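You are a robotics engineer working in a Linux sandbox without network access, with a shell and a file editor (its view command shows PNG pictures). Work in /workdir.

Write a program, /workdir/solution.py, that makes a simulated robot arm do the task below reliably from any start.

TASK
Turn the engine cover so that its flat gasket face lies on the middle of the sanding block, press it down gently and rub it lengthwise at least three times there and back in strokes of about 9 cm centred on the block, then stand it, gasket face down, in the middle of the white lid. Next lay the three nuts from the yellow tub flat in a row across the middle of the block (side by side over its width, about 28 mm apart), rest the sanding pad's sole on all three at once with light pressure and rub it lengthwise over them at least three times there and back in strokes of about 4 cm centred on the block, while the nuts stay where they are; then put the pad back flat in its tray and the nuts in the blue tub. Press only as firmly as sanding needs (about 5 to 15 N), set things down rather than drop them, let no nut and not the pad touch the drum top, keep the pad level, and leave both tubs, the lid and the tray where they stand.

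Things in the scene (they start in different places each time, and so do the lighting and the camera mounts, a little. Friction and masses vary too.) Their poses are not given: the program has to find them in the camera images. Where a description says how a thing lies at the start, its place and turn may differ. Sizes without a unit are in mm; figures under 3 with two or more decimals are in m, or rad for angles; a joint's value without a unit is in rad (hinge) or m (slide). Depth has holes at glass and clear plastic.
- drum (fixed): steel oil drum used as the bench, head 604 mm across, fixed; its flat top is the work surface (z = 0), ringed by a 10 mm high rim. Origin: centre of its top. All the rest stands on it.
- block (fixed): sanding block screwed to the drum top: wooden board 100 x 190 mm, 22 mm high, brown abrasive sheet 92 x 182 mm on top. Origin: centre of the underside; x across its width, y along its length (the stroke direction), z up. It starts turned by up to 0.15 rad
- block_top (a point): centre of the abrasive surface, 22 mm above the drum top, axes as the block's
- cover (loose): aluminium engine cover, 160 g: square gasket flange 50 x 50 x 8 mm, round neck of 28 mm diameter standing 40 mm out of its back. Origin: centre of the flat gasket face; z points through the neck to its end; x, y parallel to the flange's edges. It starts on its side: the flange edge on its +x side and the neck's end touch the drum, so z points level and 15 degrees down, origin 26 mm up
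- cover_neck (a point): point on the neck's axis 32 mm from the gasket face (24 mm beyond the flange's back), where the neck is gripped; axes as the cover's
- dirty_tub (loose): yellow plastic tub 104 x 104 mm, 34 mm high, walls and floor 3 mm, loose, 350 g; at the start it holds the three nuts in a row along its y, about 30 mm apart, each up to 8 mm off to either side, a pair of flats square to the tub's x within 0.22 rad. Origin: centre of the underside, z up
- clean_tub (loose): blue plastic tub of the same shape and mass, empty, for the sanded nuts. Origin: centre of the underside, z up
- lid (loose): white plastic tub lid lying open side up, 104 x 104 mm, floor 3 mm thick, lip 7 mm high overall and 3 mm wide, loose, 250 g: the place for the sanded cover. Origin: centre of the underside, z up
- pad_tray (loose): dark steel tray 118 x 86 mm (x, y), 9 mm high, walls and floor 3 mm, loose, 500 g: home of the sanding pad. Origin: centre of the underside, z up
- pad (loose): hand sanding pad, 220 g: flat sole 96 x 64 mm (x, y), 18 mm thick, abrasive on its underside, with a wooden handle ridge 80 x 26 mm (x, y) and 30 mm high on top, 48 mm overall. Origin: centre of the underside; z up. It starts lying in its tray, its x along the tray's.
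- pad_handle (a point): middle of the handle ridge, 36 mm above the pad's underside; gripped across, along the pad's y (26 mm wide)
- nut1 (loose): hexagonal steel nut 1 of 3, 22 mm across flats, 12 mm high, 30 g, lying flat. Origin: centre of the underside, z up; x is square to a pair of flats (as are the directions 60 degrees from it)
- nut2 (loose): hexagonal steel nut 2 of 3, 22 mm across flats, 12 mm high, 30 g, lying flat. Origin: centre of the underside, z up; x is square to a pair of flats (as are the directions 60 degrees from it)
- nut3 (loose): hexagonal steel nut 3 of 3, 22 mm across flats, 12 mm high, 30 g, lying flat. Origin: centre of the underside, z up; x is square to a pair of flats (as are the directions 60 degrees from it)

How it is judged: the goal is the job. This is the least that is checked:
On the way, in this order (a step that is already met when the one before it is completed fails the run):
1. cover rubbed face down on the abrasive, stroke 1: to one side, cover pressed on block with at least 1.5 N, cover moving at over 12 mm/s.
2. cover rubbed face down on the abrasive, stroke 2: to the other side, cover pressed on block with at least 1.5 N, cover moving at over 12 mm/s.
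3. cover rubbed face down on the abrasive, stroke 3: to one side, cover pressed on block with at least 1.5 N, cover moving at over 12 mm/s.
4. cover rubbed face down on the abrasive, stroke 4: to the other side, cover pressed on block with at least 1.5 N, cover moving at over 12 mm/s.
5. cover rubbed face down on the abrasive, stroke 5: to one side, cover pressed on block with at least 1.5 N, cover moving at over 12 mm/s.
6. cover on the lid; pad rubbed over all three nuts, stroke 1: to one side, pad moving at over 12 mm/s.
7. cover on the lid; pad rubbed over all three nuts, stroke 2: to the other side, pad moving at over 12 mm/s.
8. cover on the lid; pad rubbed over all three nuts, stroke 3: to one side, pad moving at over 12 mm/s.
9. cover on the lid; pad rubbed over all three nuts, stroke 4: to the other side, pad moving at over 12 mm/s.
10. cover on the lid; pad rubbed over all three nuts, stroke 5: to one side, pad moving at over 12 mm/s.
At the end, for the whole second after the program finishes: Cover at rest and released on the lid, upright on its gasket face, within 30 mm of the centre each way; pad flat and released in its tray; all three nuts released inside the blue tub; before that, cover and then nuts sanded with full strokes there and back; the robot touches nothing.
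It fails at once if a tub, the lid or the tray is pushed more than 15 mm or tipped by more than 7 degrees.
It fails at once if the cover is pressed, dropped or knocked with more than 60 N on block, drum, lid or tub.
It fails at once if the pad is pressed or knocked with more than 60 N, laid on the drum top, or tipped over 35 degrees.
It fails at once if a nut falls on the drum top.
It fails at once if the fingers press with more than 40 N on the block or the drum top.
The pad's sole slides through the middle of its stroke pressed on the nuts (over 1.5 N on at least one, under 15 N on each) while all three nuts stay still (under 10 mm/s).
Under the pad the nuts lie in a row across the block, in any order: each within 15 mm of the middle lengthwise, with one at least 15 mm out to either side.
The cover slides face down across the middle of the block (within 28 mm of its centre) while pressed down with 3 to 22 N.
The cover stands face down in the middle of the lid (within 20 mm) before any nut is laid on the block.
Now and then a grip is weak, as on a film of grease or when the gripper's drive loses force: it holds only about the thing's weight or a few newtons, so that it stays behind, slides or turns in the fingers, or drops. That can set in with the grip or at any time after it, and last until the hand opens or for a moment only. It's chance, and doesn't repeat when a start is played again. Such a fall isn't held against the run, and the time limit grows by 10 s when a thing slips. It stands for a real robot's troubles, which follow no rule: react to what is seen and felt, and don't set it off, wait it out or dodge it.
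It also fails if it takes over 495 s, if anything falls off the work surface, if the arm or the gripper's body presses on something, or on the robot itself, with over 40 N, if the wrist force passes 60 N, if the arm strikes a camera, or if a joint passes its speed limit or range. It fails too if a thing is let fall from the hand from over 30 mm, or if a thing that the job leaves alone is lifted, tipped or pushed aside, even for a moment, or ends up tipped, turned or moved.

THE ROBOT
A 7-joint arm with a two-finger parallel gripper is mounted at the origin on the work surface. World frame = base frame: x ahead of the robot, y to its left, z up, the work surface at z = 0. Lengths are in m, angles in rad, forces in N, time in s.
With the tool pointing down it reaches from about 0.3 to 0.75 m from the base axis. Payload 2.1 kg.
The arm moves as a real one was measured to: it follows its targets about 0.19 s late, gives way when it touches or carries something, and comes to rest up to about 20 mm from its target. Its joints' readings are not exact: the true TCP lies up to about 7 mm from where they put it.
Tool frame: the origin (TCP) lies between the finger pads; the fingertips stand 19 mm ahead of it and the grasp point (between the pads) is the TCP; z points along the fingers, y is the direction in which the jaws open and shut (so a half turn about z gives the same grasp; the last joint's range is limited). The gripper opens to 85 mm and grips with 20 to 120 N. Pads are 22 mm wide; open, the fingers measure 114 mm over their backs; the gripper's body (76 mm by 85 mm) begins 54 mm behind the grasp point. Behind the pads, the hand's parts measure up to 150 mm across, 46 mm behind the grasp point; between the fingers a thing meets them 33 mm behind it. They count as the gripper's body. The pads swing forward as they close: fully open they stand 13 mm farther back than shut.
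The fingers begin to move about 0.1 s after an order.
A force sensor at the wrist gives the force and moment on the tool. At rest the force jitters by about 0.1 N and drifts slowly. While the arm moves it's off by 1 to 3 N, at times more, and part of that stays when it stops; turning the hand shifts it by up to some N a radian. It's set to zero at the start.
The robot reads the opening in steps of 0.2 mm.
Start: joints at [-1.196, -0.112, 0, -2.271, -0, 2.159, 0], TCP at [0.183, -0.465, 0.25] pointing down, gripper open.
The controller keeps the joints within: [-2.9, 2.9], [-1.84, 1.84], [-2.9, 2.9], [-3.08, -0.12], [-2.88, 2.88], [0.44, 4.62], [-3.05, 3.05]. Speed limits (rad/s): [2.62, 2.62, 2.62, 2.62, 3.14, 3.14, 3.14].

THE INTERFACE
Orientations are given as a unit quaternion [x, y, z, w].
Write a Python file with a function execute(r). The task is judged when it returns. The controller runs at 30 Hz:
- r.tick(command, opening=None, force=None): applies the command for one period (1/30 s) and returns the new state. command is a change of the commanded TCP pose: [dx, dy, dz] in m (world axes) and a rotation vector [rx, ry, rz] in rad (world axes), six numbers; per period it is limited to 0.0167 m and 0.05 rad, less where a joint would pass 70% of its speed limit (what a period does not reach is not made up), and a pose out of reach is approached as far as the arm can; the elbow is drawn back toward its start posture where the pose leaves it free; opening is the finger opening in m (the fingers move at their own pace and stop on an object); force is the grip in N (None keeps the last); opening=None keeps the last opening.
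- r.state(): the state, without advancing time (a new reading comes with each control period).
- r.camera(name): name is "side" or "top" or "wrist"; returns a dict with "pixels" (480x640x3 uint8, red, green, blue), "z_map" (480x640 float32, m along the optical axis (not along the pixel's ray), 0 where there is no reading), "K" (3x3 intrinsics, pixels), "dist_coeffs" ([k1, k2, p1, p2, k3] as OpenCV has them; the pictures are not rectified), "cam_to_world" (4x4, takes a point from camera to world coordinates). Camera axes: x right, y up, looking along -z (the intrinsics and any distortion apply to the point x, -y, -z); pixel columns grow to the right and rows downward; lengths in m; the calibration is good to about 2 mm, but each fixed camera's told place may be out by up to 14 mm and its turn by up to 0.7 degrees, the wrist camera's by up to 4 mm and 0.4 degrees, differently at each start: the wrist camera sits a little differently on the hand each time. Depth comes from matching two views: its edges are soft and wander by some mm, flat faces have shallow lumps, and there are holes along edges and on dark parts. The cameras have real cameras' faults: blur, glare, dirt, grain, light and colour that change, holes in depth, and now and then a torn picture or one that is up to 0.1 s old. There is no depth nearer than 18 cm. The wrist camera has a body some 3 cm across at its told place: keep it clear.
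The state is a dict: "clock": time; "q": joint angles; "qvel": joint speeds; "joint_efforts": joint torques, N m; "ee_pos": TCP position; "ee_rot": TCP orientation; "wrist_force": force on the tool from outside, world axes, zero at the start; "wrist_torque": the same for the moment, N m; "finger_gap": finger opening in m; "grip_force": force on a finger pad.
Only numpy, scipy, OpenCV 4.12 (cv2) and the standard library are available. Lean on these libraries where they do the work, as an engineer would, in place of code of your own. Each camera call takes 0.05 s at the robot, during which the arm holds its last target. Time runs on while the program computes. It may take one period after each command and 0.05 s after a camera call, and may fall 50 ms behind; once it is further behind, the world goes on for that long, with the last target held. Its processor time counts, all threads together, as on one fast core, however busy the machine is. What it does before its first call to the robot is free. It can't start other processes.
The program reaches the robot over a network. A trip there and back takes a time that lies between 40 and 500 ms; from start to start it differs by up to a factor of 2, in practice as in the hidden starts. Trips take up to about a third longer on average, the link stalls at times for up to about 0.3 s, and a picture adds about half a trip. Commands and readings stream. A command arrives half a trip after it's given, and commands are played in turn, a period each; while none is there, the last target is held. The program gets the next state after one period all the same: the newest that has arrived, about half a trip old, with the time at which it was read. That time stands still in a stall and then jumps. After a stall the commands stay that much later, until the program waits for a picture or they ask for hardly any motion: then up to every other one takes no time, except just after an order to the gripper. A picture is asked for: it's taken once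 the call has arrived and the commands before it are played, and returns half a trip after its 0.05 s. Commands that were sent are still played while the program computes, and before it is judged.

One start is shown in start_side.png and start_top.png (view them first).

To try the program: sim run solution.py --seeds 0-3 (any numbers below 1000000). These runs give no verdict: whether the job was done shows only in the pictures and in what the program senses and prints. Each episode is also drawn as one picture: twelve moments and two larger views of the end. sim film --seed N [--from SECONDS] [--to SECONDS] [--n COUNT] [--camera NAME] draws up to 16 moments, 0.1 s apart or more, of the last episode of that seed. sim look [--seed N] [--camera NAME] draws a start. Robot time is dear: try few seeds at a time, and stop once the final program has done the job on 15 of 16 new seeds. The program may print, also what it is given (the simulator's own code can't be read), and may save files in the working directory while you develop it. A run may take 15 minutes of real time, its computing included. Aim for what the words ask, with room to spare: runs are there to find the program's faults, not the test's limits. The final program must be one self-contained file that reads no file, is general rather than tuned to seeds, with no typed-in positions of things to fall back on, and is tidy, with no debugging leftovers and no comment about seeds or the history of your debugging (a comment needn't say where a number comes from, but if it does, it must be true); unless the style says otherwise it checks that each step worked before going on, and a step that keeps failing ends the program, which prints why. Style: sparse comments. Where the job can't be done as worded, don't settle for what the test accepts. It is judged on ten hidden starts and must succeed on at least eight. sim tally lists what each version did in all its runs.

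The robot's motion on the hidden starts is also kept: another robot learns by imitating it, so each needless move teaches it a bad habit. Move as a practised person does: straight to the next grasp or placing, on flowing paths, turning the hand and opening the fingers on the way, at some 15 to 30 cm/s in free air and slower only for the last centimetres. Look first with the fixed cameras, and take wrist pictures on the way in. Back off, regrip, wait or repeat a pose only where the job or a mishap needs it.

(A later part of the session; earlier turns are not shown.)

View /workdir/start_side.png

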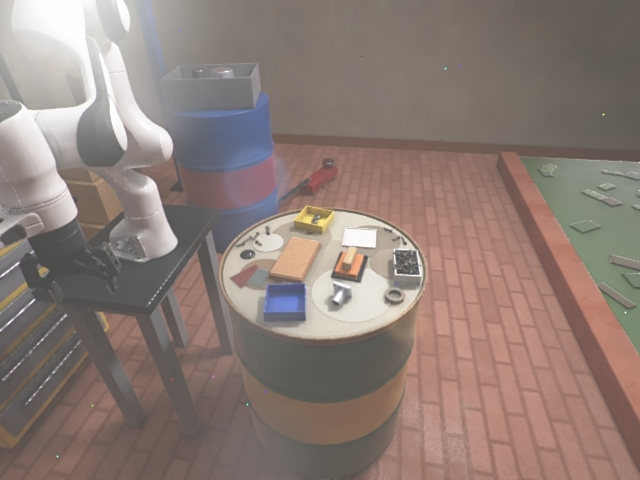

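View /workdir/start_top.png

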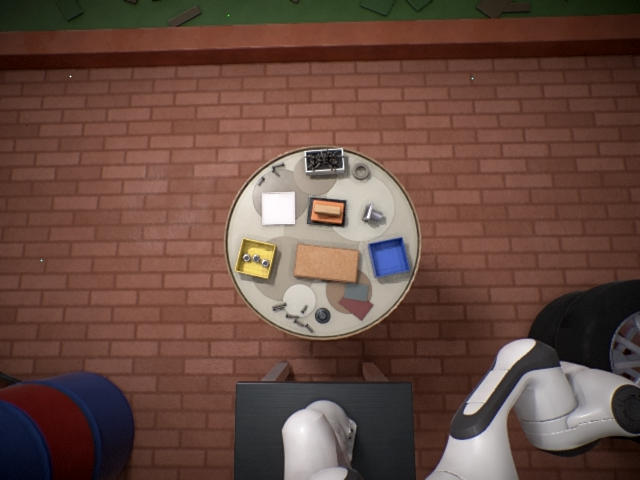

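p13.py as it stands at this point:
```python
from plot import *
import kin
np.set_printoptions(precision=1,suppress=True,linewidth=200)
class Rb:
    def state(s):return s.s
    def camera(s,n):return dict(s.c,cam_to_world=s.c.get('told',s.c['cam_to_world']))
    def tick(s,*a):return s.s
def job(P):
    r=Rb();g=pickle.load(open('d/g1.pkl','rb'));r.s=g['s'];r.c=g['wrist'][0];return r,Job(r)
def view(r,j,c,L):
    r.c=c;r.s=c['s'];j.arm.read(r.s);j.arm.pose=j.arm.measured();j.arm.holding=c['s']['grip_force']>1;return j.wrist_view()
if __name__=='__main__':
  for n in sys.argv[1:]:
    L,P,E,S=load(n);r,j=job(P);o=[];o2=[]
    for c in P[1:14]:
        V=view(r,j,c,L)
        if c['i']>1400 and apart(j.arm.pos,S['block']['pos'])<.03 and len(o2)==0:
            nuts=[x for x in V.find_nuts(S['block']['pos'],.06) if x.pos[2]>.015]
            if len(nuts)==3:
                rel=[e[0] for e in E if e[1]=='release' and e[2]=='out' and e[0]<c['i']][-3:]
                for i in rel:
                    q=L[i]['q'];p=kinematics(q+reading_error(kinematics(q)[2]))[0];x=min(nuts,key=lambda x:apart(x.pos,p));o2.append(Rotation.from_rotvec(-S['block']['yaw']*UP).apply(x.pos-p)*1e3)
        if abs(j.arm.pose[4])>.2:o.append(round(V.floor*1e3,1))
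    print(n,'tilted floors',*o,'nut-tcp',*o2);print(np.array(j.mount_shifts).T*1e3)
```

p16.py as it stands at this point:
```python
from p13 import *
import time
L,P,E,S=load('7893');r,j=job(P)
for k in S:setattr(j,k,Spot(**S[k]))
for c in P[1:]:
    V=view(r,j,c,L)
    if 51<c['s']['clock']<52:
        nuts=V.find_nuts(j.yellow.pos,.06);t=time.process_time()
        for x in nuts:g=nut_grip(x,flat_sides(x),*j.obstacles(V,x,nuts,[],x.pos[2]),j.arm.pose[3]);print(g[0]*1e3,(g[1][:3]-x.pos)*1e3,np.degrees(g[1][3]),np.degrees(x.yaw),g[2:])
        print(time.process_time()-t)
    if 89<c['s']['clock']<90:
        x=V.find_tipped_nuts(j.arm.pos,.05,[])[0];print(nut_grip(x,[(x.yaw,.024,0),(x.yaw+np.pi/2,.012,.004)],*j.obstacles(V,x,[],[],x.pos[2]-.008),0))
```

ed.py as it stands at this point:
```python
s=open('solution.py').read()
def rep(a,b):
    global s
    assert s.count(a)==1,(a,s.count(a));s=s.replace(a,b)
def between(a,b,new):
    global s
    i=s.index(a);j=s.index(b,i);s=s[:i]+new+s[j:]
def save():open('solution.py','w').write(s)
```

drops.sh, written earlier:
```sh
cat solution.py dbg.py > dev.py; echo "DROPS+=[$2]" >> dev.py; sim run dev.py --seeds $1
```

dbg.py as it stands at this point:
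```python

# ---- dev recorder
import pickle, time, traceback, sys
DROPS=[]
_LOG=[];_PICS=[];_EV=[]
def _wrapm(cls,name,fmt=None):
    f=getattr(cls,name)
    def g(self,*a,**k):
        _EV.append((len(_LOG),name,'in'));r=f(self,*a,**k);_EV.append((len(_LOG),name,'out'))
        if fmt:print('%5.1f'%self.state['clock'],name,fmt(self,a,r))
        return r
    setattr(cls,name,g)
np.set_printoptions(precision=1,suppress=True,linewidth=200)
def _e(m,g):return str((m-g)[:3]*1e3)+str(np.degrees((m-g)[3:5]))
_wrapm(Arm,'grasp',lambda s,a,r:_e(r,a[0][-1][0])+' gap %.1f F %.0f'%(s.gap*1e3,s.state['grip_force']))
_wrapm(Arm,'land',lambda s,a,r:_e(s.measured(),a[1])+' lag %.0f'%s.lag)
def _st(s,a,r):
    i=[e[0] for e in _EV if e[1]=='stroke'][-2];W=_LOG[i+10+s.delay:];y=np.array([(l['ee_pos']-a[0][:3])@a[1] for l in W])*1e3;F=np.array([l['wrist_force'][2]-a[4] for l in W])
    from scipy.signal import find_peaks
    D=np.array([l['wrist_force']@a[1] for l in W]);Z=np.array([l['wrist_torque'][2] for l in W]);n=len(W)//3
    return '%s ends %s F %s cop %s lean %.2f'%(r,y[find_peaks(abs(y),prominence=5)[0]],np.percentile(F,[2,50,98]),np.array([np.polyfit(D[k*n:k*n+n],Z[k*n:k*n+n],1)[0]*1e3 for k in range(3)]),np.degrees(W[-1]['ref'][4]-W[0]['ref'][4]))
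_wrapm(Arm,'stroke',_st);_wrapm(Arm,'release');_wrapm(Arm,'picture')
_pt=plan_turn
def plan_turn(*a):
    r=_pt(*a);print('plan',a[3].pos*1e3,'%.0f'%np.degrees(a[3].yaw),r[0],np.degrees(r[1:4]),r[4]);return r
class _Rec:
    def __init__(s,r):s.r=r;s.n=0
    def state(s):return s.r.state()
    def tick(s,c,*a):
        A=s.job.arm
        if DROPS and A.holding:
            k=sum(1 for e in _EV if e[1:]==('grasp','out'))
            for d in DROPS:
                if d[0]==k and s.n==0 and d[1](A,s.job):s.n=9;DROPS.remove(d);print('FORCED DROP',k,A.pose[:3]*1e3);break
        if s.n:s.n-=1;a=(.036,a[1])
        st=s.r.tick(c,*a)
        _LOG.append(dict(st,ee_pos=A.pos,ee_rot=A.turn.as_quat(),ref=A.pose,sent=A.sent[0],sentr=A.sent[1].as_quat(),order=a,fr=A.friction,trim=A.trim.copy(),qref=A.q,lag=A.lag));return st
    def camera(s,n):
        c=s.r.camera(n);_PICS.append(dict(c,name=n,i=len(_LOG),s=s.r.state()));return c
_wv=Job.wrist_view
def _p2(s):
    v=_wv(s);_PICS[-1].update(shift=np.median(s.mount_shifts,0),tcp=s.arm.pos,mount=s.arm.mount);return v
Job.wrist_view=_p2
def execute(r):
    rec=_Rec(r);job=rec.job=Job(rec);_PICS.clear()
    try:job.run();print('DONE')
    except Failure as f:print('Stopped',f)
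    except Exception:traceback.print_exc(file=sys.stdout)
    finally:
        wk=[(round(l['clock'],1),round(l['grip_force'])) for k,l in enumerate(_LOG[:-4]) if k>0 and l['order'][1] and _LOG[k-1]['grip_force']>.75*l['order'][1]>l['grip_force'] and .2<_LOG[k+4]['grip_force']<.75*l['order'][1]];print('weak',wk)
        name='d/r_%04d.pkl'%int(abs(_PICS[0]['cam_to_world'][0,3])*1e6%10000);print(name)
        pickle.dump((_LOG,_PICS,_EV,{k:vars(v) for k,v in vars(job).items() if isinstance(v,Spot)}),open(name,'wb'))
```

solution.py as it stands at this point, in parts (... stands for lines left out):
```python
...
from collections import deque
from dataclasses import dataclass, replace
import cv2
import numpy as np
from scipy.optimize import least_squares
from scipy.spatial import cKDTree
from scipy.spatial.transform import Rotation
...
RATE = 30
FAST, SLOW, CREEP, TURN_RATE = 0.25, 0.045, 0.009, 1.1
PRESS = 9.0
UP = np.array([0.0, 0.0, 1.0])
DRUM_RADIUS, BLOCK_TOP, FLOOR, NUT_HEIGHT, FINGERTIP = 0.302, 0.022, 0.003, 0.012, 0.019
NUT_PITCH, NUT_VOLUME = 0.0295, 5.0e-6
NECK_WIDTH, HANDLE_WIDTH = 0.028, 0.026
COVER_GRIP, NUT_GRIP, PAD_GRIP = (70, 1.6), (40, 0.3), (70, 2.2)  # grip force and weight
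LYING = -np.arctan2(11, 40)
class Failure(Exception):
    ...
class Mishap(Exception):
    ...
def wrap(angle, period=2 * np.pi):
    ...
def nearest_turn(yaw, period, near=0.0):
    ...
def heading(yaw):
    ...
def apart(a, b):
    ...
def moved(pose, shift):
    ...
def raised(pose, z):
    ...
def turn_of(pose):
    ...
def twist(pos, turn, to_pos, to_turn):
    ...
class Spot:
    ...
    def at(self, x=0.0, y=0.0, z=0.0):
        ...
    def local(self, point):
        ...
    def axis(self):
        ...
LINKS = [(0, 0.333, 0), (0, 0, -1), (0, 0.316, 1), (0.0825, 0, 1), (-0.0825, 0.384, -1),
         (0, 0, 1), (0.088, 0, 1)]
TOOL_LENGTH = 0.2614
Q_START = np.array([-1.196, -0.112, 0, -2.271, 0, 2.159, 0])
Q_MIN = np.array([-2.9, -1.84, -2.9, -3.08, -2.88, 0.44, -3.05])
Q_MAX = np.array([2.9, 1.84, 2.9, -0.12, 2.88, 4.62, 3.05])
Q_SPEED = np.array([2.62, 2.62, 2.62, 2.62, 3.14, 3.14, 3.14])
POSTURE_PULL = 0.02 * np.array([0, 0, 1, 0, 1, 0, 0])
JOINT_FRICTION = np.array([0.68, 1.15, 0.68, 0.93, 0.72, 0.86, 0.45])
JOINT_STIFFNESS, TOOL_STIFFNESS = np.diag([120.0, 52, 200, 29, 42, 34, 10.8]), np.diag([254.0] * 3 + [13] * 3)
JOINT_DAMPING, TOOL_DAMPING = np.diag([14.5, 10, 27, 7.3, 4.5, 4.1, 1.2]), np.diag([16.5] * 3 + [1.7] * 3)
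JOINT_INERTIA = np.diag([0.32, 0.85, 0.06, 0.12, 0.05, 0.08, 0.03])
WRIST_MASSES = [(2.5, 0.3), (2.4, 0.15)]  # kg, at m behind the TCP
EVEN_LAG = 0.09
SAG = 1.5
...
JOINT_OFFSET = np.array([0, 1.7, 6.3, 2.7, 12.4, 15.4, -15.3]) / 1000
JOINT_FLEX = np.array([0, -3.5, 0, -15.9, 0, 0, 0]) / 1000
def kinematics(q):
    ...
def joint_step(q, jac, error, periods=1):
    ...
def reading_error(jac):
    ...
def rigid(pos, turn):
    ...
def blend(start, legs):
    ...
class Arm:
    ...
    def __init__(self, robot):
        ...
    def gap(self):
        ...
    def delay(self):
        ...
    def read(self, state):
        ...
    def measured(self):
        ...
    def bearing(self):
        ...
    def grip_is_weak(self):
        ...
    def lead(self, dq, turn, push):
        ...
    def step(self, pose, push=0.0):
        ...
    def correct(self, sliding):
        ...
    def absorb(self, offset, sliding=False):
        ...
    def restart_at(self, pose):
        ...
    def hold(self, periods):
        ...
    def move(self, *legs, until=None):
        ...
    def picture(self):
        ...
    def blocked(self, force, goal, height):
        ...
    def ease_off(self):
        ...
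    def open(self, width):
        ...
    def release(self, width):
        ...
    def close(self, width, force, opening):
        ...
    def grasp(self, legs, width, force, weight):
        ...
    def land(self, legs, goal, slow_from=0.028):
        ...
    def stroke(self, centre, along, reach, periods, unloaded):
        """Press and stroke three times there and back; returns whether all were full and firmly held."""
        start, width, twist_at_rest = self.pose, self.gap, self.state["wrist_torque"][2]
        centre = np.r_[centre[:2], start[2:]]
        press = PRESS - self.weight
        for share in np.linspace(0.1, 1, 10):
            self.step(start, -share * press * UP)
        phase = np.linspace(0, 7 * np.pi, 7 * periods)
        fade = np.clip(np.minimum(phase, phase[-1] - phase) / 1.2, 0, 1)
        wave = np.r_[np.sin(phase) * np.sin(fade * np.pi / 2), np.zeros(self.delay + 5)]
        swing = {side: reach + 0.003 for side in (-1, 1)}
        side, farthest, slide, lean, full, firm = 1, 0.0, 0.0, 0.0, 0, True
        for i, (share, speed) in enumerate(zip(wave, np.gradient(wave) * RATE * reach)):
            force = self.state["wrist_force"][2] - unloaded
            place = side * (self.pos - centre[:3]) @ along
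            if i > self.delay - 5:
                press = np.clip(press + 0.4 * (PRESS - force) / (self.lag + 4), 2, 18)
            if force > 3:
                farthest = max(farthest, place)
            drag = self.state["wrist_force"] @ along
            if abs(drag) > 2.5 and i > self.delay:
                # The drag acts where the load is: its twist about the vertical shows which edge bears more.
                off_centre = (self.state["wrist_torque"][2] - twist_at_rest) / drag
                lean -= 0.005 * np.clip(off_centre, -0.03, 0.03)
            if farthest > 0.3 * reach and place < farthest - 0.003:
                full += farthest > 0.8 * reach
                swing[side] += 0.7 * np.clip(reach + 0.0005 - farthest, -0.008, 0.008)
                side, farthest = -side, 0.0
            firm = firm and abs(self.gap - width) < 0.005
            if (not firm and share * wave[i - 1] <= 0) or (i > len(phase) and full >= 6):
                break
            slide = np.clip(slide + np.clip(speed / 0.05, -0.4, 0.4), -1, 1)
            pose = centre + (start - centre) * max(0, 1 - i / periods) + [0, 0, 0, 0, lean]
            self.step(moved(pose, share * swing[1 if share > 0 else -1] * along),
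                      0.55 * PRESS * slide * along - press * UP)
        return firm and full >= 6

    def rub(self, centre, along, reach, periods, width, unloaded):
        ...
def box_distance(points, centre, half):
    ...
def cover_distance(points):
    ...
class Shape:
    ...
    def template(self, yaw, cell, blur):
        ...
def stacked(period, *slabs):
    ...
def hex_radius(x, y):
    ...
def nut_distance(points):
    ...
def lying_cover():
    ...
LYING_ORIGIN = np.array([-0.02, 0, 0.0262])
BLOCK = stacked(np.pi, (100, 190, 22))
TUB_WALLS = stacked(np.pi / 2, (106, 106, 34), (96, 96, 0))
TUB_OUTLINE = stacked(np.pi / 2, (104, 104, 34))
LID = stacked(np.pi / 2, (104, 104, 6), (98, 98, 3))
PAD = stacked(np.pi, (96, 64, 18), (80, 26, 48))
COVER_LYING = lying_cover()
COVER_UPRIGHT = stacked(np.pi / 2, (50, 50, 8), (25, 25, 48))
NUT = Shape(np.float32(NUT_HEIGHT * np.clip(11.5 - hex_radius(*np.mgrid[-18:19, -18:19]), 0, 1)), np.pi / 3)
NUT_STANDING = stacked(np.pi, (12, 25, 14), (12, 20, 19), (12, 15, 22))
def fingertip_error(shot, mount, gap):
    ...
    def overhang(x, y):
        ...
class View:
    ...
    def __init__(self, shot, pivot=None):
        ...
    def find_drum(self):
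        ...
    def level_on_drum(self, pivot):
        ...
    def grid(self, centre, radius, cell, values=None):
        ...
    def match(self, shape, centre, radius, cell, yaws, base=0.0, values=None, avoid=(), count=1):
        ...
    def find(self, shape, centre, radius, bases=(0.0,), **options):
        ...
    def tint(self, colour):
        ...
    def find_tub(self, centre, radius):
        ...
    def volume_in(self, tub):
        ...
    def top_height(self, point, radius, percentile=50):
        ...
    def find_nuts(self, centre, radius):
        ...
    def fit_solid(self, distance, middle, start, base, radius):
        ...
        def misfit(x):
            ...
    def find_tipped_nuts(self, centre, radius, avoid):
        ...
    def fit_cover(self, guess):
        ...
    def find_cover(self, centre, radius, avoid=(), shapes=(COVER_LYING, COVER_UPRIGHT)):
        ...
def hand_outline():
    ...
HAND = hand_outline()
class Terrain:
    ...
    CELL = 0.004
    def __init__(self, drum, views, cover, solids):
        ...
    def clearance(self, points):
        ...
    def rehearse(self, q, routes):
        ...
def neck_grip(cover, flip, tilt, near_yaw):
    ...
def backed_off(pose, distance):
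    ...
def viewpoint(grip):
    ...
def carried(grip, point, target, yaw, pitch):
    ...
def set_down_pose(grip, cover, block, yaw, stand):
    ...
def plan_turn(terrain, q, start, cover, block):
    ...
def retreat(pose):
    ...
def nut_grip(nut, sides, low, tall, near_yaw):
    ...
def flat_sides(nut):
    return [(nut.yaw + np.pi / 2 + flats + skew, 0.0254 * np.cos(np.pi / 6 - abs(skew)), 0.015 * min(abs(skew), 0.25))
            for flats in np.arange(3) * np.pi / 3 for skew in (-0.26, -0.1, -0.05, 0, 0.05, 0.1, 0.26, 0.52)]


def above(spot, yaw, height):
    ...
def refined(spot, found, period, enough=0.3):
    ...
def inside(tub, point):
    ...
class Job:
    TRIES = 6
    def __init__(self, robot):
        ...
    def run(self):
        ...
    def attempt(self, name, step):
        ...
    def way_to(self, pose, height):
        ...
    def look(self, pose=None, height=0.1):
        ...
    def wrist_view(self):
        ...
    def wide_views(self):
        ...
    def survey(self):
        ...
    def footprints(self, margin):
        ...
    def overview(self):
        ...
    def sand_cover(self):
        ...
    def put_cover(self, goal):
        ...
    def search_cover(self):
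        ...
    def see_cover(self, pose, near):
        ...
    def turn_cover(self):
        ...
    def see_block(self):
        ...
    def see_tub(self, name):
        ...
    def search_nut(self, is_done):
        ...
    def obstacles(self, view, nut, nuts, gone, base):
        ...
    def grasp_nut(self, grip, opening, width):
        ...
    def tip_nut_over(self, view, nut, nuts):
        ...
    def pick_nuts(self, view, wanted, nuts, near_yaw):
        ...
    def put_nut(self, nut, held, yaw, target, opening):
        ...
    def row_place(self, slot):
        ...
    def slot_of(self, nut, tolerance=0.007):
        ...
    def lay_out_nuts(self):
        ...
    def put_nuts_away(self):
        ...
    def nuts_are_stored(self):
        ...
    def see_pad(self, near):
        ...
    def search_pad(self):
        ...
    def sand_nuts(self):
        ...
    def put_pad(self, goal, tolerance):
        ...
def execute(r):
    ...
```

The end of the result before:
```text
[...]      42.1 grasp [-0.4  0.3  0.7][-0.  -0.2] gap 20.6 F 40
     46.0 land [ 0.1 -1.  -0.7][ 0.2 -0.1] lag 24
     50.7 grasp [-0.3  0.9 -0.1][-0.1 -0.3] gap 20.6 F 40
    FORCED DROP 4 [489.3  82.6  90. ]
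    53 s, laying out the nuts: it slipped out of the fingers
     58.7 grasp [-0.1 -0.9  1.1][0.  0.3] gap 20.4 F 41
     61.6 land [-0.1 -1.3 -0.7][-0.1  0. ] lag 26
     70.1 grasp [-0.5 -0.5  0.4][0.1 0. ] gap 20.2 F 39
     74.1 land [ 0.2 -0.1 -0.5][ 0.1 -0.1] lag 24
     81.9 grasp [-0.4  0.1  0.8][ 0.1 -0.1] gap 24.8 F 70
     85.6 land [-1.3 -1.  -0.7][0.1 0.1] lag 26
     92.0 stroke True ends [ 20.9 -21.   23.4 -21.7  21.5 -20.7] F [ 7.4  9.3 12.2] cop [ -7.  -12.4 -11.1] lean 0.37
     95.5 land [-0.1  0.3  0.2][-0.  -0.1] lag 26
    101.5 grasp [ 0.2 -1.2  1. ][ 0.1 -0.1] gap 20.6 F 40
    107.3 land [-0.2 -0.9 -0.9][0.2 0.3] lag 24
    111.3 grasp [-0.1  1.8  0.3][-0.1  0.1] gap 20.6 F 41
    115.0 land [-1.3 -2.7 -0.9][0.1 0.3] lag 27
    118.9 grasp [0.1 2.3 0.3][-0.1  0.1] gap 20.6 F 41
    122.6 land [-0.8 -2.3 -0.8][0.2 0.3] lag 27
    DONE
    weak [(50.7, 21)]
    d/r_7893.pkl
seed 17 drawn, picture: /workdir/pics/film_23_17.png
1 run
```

```bash
cd /workdir; cat > p17.py <<'E'
from p13 import *
np.set_printoptions(precision=2,suppress=True)
for n in sys.argv[1:]:
    L,P,E,S=load(n);ev=lambda a,b:[e[0] for e in E if e[1]==a and e[2]==b]
    a,b=ev('stroke','in')[-1],ev('stroke','out')[-1];g=lambda k,a,b:np.array([x[k] for x in L[a:b]])
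    gi=[x for x in ev('grasp','out') if x<a][-1];print(n,'grip pitch',np.degrees(Rotation.from_quat(L[gi]['ee_rot']).as_euler('ZYX')[1:]))
    for i in range(a+36,b,26):
        R_=Rotation.from_quat(g('ee_rot',i,i+52));F=R_.inv().apply(g('wrist_force',i,i+52));M=R_.inv().apply(g('wrist_torque',i,i+52))
        print('  pitch',np.degrees(R_.as_euler('ZYX')[:,1]).mean().round(2),np.degrees(L[i]['ref'][4]).round(2),'cop',(np.polyfit(F[:,1],M[:,2],1)[0]*1e3).round(1),'My',M[:,1].mean().round(2),F.mean(0))
E
python3 p17.py 7893 6291; cat > p16.py <<'E'
from p13 import *
import time
for n in '7893 6291 8654 4463 9855 6079 9525 7081'.split():
  L,P,E,S=load(n);r,j=job(P)
  for k in S:setattr(j,k,Spot(**S[k]))
  for c in P[1:]:
    V=view(r,j,c,L)
    if apart(j.arm.pos,j.yellow.pos)<.04 and j.arm.pos[2]<.12:
        nuts=V.find_nuts(j.yellow.pos,.06);t=time.process_time();print(n,V.find_tub(j.yellow.pos,.025).score)
        for x in nuts:g=nut_grip(x,flat_sides(x),*j.obstacles(V,x,nuts,[],x.pos[2]),j.arm.pose[3]);print('  ',j.yellow.local(x.pos)*1e3,'%.1f'%(g[0]*1e3),(g[1][:3]-x.pos)*1e3,np.degrees([g[1][3]-j.yellow.yaw,wrap(g[1][3]-x.yaw-np.pi/2,np.pi/3)]),np.array(g[2:])*1e3)
        break
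E
OMP_NUM_THREADS=1 python3 p16.py
```

```text
7893 grip pitch [  -0.06 -179.67]
  pitch -0.05 -0.06 cop -7.2 My -0.15 [-0.84  1.16 -7.64]
  pitch -0.11 -0.05 cop -11.3 My -0.19 [-1.06  0.8  -6.97]
  pitch -0.12 0.03 cop -13.1 My -0.2 [-1.19  0.7  -6.56]
  pitch -0.11 0.1 cop -13.2 My -0.19 [-1.05  0.74 -6.26]
  pitch -0.1 0.18 cop -11.6 My -0.18 [-1.    0.89 -6.42]
  pitch -0.07 0.25 cop -10.4 My -0.15 [-0.96  0.78 -6.67]
  pitch 0.09 0.31 cop -7.0 My -0.11 [-1.02  0.88 -2.03]
6291 grip pitch [   0.03 -179.81]
  pitch -0.05 0.03 cop -15.6 My -0.19 [-1.34  0.13 -7.31]
  pitch -0.06 0.03 cop -17.2 My -0.18 [-1.26  0.01 -7.29]
  pitch -0.07 0.03 cop -17.0 My -0.18 [-1.14  0.08 -7.46]
  pitch -0.06 0.03 cop -16.7 My -0.17 [-1.26 -0.11 -7.48]
  pitch -0.06 0.03 cop -16.9 My -0.18 [-1.51 -0.18 -7.33]
  pitch -0.1 0.03 cop -17.3 My -0.17 [-1.32  0.57 -5.86]
  pitch -0.03 0.03 cop -17.1 My -0.11 [-1.53 -0.22 -1.38]
7893 0.45711792
   [29.6 -1.9  2.8] 4.7 [-0.4 -4.   0. ] [ 2.3 -5.7] [40.2 23.2]
   [-1.6 -3.2  2.7] 7.8 [0. 0. 0.] [-7. -0.] [39. 22.]
   [-30.7   2.8   2.6] 6.1 [0. 0. 0.] [-2. -0.] [39. 22.]
6291 0.6307419
   [-30.2   1.6   2.7] 6.3 [0.1 2.  0. ] [ 1.7 -2.9] [39.6 22.6]
   [28.9  2.3  3. ] 2.9 [-0.4 -2.   0. ] [-7.2  5.7] [34.2 23.2]
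   [0.7 4.1 2.8] 7.1 [0. 0. 0.] [-7.9 -0. ] [39. 22.]
8654 0.48519063
   [-30.8   7.9   2.8] 3.1 [0.6 1.9 0. ] [-3.1  5.7] [34.2 23.2]
   [-0.9  3.9  2.6] 6.8 [0. 0. 0.] [-1.7 -2.9] [39.6 22.6]
   [28.1 -1.4  2.5] 5.3 [0. 0. 0.] [-0.6  5.7] [40.2 23.2]
4463 0.568162
   [-28.4   6.4   2.6] 2.5 [0.1 2.  0. ] [-188.6    5.7] [34.2 23.2]
   [ 0.3 -6.1  2.7] 4.7 [-0.5  1.9  0. ] [-171.8   -0. ] [39. 22.]
   [30.4 -6.7  2.9] 5.0 [ 0. -2.  0.] [-186.8   -0. ] [39. 22.]
9855 0.5425461
   [-30.2  -7.1   2.9] 4.2 [0. 0. 0.] [ 0.7 -5.7] [40.2 23.2]
   [-0.4 -3.1  2.7] 4.2 [0. 0. 0.] [-1.2 14.9] [41.5 24.5]
   [28.4 -4.5  2.5] 5.3 [-0.5 -1.9  0. ] [-2.8  5.7] [40.2 23.2]
Traceback (most recent call last):
  File "/workdir/p16.py", line 5, in <module>
    for k in S:setattr(j,k,Spot(**S[k]))
                           ~~~~^^^^^^^^
TypeError: Spot.__init__() got an unexpected keyword argument 'level'
```

```bash
cd /workdir; python3 - <<'E'
import ed
from ed import rep,between
rep("lean -= 0.005 * np.clip(off_centre, -0.03, 0.03)","lean = np.clip(lean - 0.012 * np.clip(off_centre, -0.02, 0.02), -0.014, 0.014)")
rep("0.015 * min(abs(skew), 0.25))","min(0.015 * abs(skew) + 0.02 * skew ** 2, 0.006))")
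ed.save()
s=open('dbg.py').read()
s=s.replace("if d[0]==k and s.n==0 and d[1](A,s.job)","if s.n==0 and d(A,s.job)")
open('dbg.py','w').write(s)
E
sh drops.sh 18-21 "lambda A,j:A.weight==1.6 and j.cover_sanded and A.pose[2]>.1 and apart(A.pose,j.lid.pos)<.1,
lambda A,j:A.weight==.3 and len(j.free_slots)==2 and A.pose[2]>.08 and apart(A.pose,j.block.pos)<.11,
lambda A,j:A.weight==2.2 and j.nuts_sanded and A.pose[2]>.085 and apart(A.pose,j.block.pos)<.02,
lambda A,j:A.weight==.3 and j.nuts_sanded and A.pose[2]>.08 and apart(A.pose,j.blue.pos)<.10" | cut -c1-150
```

```text
seed 18: stopped at 215.04 s: the program stopped with an error, or used up its computing time (215.04 s, 8.31 s of it while the program computed)
  peaks (forces smoothed over 0.04 s; joint_speed as a share of its limit): {'wrist_N': 44.68, 'joint_speed': 0.71}
  printed:
    Traceback (most recent call last):
      File "/workdir/dev.py", line 1326, in execute
        pickle.dump((_LOG,_PICS,_EV,{k:vars(v) for k,v in vars(job).items() if isinstance(v,Spot)}),open(name,'wb'))
        ~~~~~~~~~~~^^^^^^^^^^^^^^^^^^^^^^^^^^^^^^^^^^^^^^^^^^^^^^^^^^^^^^^^^^^^^^^^^^^^^^^^^^^^^^^^^^^^^^^^^^^^^^^^^
    OSError: [Errno 27] File too large
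    plan [ 680.6 -102.5   25. ] 175 1 [ 36.   -4.9 -60. ] True
     11.5 grasp [ 0.6 -0.9 -1.1][0.4 0. ] gap 25.7 F 70
     16.0 land [ 1.9 -1.2  2.2][ 0.1 -0.5] lag 23
     22.6 grasp [-1.8 -0.2 -0.2][-0. -0.] gap 26.4 F 69
     30.9 stroke True ends [ 44.6 -45.2  44.8 -44.6  44.4 -44.4] F [ 7.   9.  10.5] cop [-3.2 -2.2 -1.4] lean 0.35
    FORCED DROP 2 [557.7   2.1 110. ]
    33 s, sanding the cover: it slipped out of the fingers
    plan [554.5  -8.1  22.4] -160 1 [ 0.  20.3 80. ] True
     41.5 grasp [-1.6 -1.3 -0.6][0.  0.1] gap 25.7 F 69
     45.7 land [1.7 1.  0.6][ 0.2 -0. ] lag 21
     52.6 grasp [-1.8 -0.  -0.3][ 0.1 -0.1] gap 26.4 F 69
     56.1 land [ 0.7 -1.3 -0.9][ 0.1 -0.1] lag 22
     62.5 grasp [-0.2 -1.1  0.2][ 0.1 -0.5] gap 20.6 F 40
     66.2 land [ 0.6 -0.8 -0.5][ 0.  -0.3] lag 23
     70.8 grasp [-0.5  0.3 -0.6][ 0.1 -0.3] gap 20.6 F 40
    FORCED DROP 6 [488.6 110.9  90. ]
    73 s, laying out the nuts: it slipped out of the fingers
     81.3 grasp [-0.9  0.5 -0.2][-0.3 -0.1] gap 20.4 F 41
     85.2 land [ 0.8 -0.6 -0.1][ 0.  -0.4] lag 21
    118 s, laying out the nuts: the fingers closed to 0 mm
    153 s, laying out the nuts: can't find the missing nut
    184 s, laying out the nuts: the fingers closed to 0 mm
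    201 s, laying out the nuts: the fingers closed to 0 mm
    215 s, laying out the nuts: the fingers closed to 3 mm
    Stopped laying out the nuts keeps failing: the fingers closed to 3 mm
    weak [(52.9, 52)]
    d/r_7352.pkl
seed 19: stopped at 182.38 s: the program stopped with an error, or used up its computing time (182.38 s, 9.22 s of it while the program computed)
  peaks (forces smoothed over 0.04 s; joint_speed as a share of its limit): {'wrist_N': 28.03, 'joint_speed': 0.69}
  printed:
    Traceback (most recent call last):
      File "/workdir/dev.py", line 1326, in execute
        pickle.dump((_LOG,_PICS,_EV,{k:vars(v) for k,v in vars(job).items() if isinstance(v,Spot)}),open(name,'wb'))
        ~~~~~~~~~~~^^^^^^^^^^^^^^^^^^^^^^^^^^^^^^^^^^^^^^^^^^^^^^^^^^^^^^^^^^^^^^^^^^^^^^^^^^^^^^^^^^^^^^^^^^^^^^^^^
    OSError: [Errno 27] File too large
    plan [645.3 117.5  24.7] -132 1 [ 0.  47.8 82. ] False
     10.8 grasp [-0.  -0.1  0.2][0.1 0. ] gap 25.7 F 69
     14.3 land [-2.8  1.4 -1.7][-0.1  0. ] lag 18
    plan [431.   11.8  46.7] -99 1 [36.  80.9 80. ] True
     21.3 grasp [3.2 0.7 0.6][ 0.  -0.5] gap 25.7 F 70
     25.6 land [2.7 1.8 0.3][ 0.  -0.2] lag 18
     32.2 grasp [-1.5 -0.1 -0.1][ 0.1 -0.1] gap 26.4 F 69
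     40.6 stroke True ends [ 44.9 -44.5  45.  -44.3  45.3 -45.1] F [ 7.2  8.9 10.2] cop [-2.4 -0.2  0.2] lean 0.08
    FORCED DROP 3 [ 563.1 -100.6  110. ]
    43 s, sanding the cover: it slipped out of the fingers
    plan [ 546.3 -102.6   25.4] 177 1 [42.  -3.4 60. ] True
     52.3 grasp [ 0.8 -0.1 -0.8][ 0.1 -0.6] gap 25.8 F 69
     58.0 land [0.2 1.7 0.9][0.  0.5] lag 20
     64.4 grasp [-2.2 -0.1  0.2][0.3 0. ] gap 26.4 F 69
     68.0 land [ 0.  0. -1.][-0.   0.2] lag 17
     74.3 grasp [-1.2  1.3 -0.2][0.  0.1] gap 20.7 F 39
     78.0 land [ 0.1 -1.2 -0.5][0.1 0.3] lag 18
     82.1 grasp [-0.9  1.8 -0.4][-0.   0.4] gap 20.4 F 40
    FORCED DROP 7 [454.5  92.6  90. ]
    84 s, laying out the nuts: it slipped out of the fingers
     91.8 grasp [-0.5  0.2 -0.2][0.1 0.2] gap 20.4 F 41
     95.4 land [-0.1 -1.3 -0.7][0.1 0.3] lag 20
    120 s, laying out the nuts: the fingers met something on the way in
    133 s, laying out the nuts: the fingers met something on the way in
    155 s, laying out the nuts: the fingers met something on the way in
    169 s, laying out the nuts: the fingers met something on the way in
    182 s, laying out the nuts: the fingers met something on the way in
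    Stopped laying out the nuts keeps failing: the fingers met something on the way in
    weak []
    d/r_2037.pkl
seed 20: stopped at 142.67 s: the program stopped with an error, or used up its computing time (142.67 s, 9.61 s of it while the program computed)
  peaks (forces smoothed over 0.04 s; joint_speed as a share of its limit): {'wrist_N': 13.22, 'joint_speed': 0.48}
  printed:
    Traceback (most recent call last):
      File "/workdir/dev.py", line 1326, in execute
        pickle.dump((_LOG,_PICS,_EV,{k:vars(v) for k,v in vars(job).items() if isinstance(v,Spot)}),open(name,'wb'))
        ~~~~~~~~~~~^^^^^^^^^^^^^^^^^^^^^^^^^^^^^^^^^^^^^^^^^^^^^^^^^^^^^^^^^^^^^^^^^^^^^^^^^^^^^^^^^^^^^^^^^^^^^^^^^
    OSError: [Errno 27] File too large
    plan [660.9 177.   25.5] -126 1 [36. 54. 80.] True
     11.3 grasp [ 0.6  1.  -0.3][ 0.1 -0.3] gap 25.8 F 69
     15.4 land [1.9 1.6 3.1][ 0.7 -0.3] lag 18
     22.0 grasp [-1.2  0.4  0.1][ 0.1 -0. ] gap 26.4 F 69
     30.4 stroke True ends [ 47.3 -45.1  44.9 -45.4  45.4 -45.3] F [ 7.6  9.  11.2] cop [-1.1 -2.4 -0.6] lean 0.11
    FORCED DROP 2 [606.9 -91.6 110. ]
    33 s, sanding the cover: it slipped out of the fingers
     40.5 grasp [-0.2 -0.6 -0.7][-0.1 -0. ] gap 26.5 F 69
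     43.2 land [ 0.1 -1.1  2.4][ 0.1 -0. ] lag 19
     49.6 grasp [-0.6  1.2  0.2][ 0.2 -0.1] gap 20.6 F 41
     52.9 land [ 0.3 -2.5 -0.5][-0.1 -0.2] lag 18
     57.0 grasp [-0.7  1.7 -0.5][ 0.1 -0. ] gap 20.6 F 39
    FORCED DROP 5 [495.2 111.7  90. ]
    60 s, laying out the nuts: it slipped out of the fingers
     66.6 grasp [-0.5  0.   0.4][-0.  0.] gap 20.2 F 39
     70.3 land [ 0.4 -0.1 -1. ][ 0.1 -0.2] lag 21
    88 s, laying out the nuts: the fingers closed to 0 mm
    102 s, laying out the nuts: the fingers closed to 0 mm
    115 s, laying out the nuts: the fingers closed to 0 mm
    129 s, laying out the nuts: the fingers closed to 0 mm
    142 s, laying out the nuts: the fingers met something on the way in
    Stopped laying out the nuts keeps failing: the fingers met something on the way in
    weak [(67.4, 29)]
    d/r_7064.pkl
seed 21: stopped at 144.87 s: the program stopped with an error, or used up its computing time (144.87 s, 6.76 s of it while the program computed)
  peaks (forces smoothed over 0.04 s; joint_speed as a share of its limit): {'wrist_N': 18.44, 'joint_speed': 0.5}
  printed:
    Traceback (most recent call last):
      File "/workdir/dev.py", line 1326, in execute
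        pickle.dump((_LOG,_PICS,_EV,{k:vars(v) for k,v in vars(job).items() if isinstance(v,Spot)}),open(name,'wb'))
        ~~~~~~~~~~~^^^^^^^^^^^^^^^^^^^^^^^^^^^^^^^^^^^^^^^^^^^^^^^^^^^^^^^^^^^^^^^^^^^^^^^^^^^^^^^^^^^^^^^^^^^^^^^^^
    OSError: [Errno 27] File too large
    plan [ 699.4 -150.2   24.9] 111 0 [ 42.  110.5 100. ] True
     11.3 grasp [-0.1  0.1 -1.1][ 0.2 -0.1] gap 25.7 F 69
     15.7 land [ 0.5 -1.6 -2.2][-0.2 -0.4] lag 17
     22.8 grasp [-0.9 -1.   0. ][0.  0.1] gap 26.4 F 69
     31.1 stroke True ends [ 44.7 -44.1  45.3 -44.9  44.5 -44.7] F [ 6.9  9.  10.6] cop [-4.9 -2.3 -0.5] lean 0.41
    FORCED DROP 2 [565.1 119.7 110. ]
    34 s, sanding the cover: it slipped out of the fingers
     41.0 grasp [0.7 0.8 0.2][ 0.2 -0.1] gap 26.5 F 69
     43.6 land [-0.2  1.1  2.1][0. 0.] lag 17
     49.5 grasp [ 0.  -0.4  0.2][ 0.  -0.1] gap 20.6 F 39
     53.4 land [ 0.3 -0.9 -0.7][ 0.1 -0.1] lag 17
     57.5 grasp [ 0.2 -0.2 -0.3][ 0. -0.] gap 20.2 F 39
    FORCED DROP 5 [457.9 102.3  90. ]
    60 s, laying out the nuts: it slipped out of the fingers
     67.2 grasp [-0.2  1.1  0.2][ 0.  -0.1] gap 20.6 F 40
     70.9 land [ 0.3 -1.3 -0.7][ 0.1 -0.1] lag 17
    91 s, laying out the nuts: the fingers closed to 0 mm
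    104 s, laying out the nuts: the fingers met something on the way in
    116 s, laying out the nuts: the fingers met something on the way in
    131 s, laying out the nuts: the fingers closed to 0 mm
    145 s, laying out the nuts: the fingers closed to 0 mm
    Stopped laying out the nuts keeps failing: the fingers closed to 0 mm
    weak [(23.0, 14)]
    d/r_6079.pkl
seed 18 drawn, picture: /workdir/pics/film_27_18.png
seed 19 drawn, picture: /workdir/pics/film_27_19.png
seed 20 drawn, picture: /workdir/pics/film_27_20.png
seed 21 drawn, picture: /workdir/pics/film_27_21.png
4 run
```

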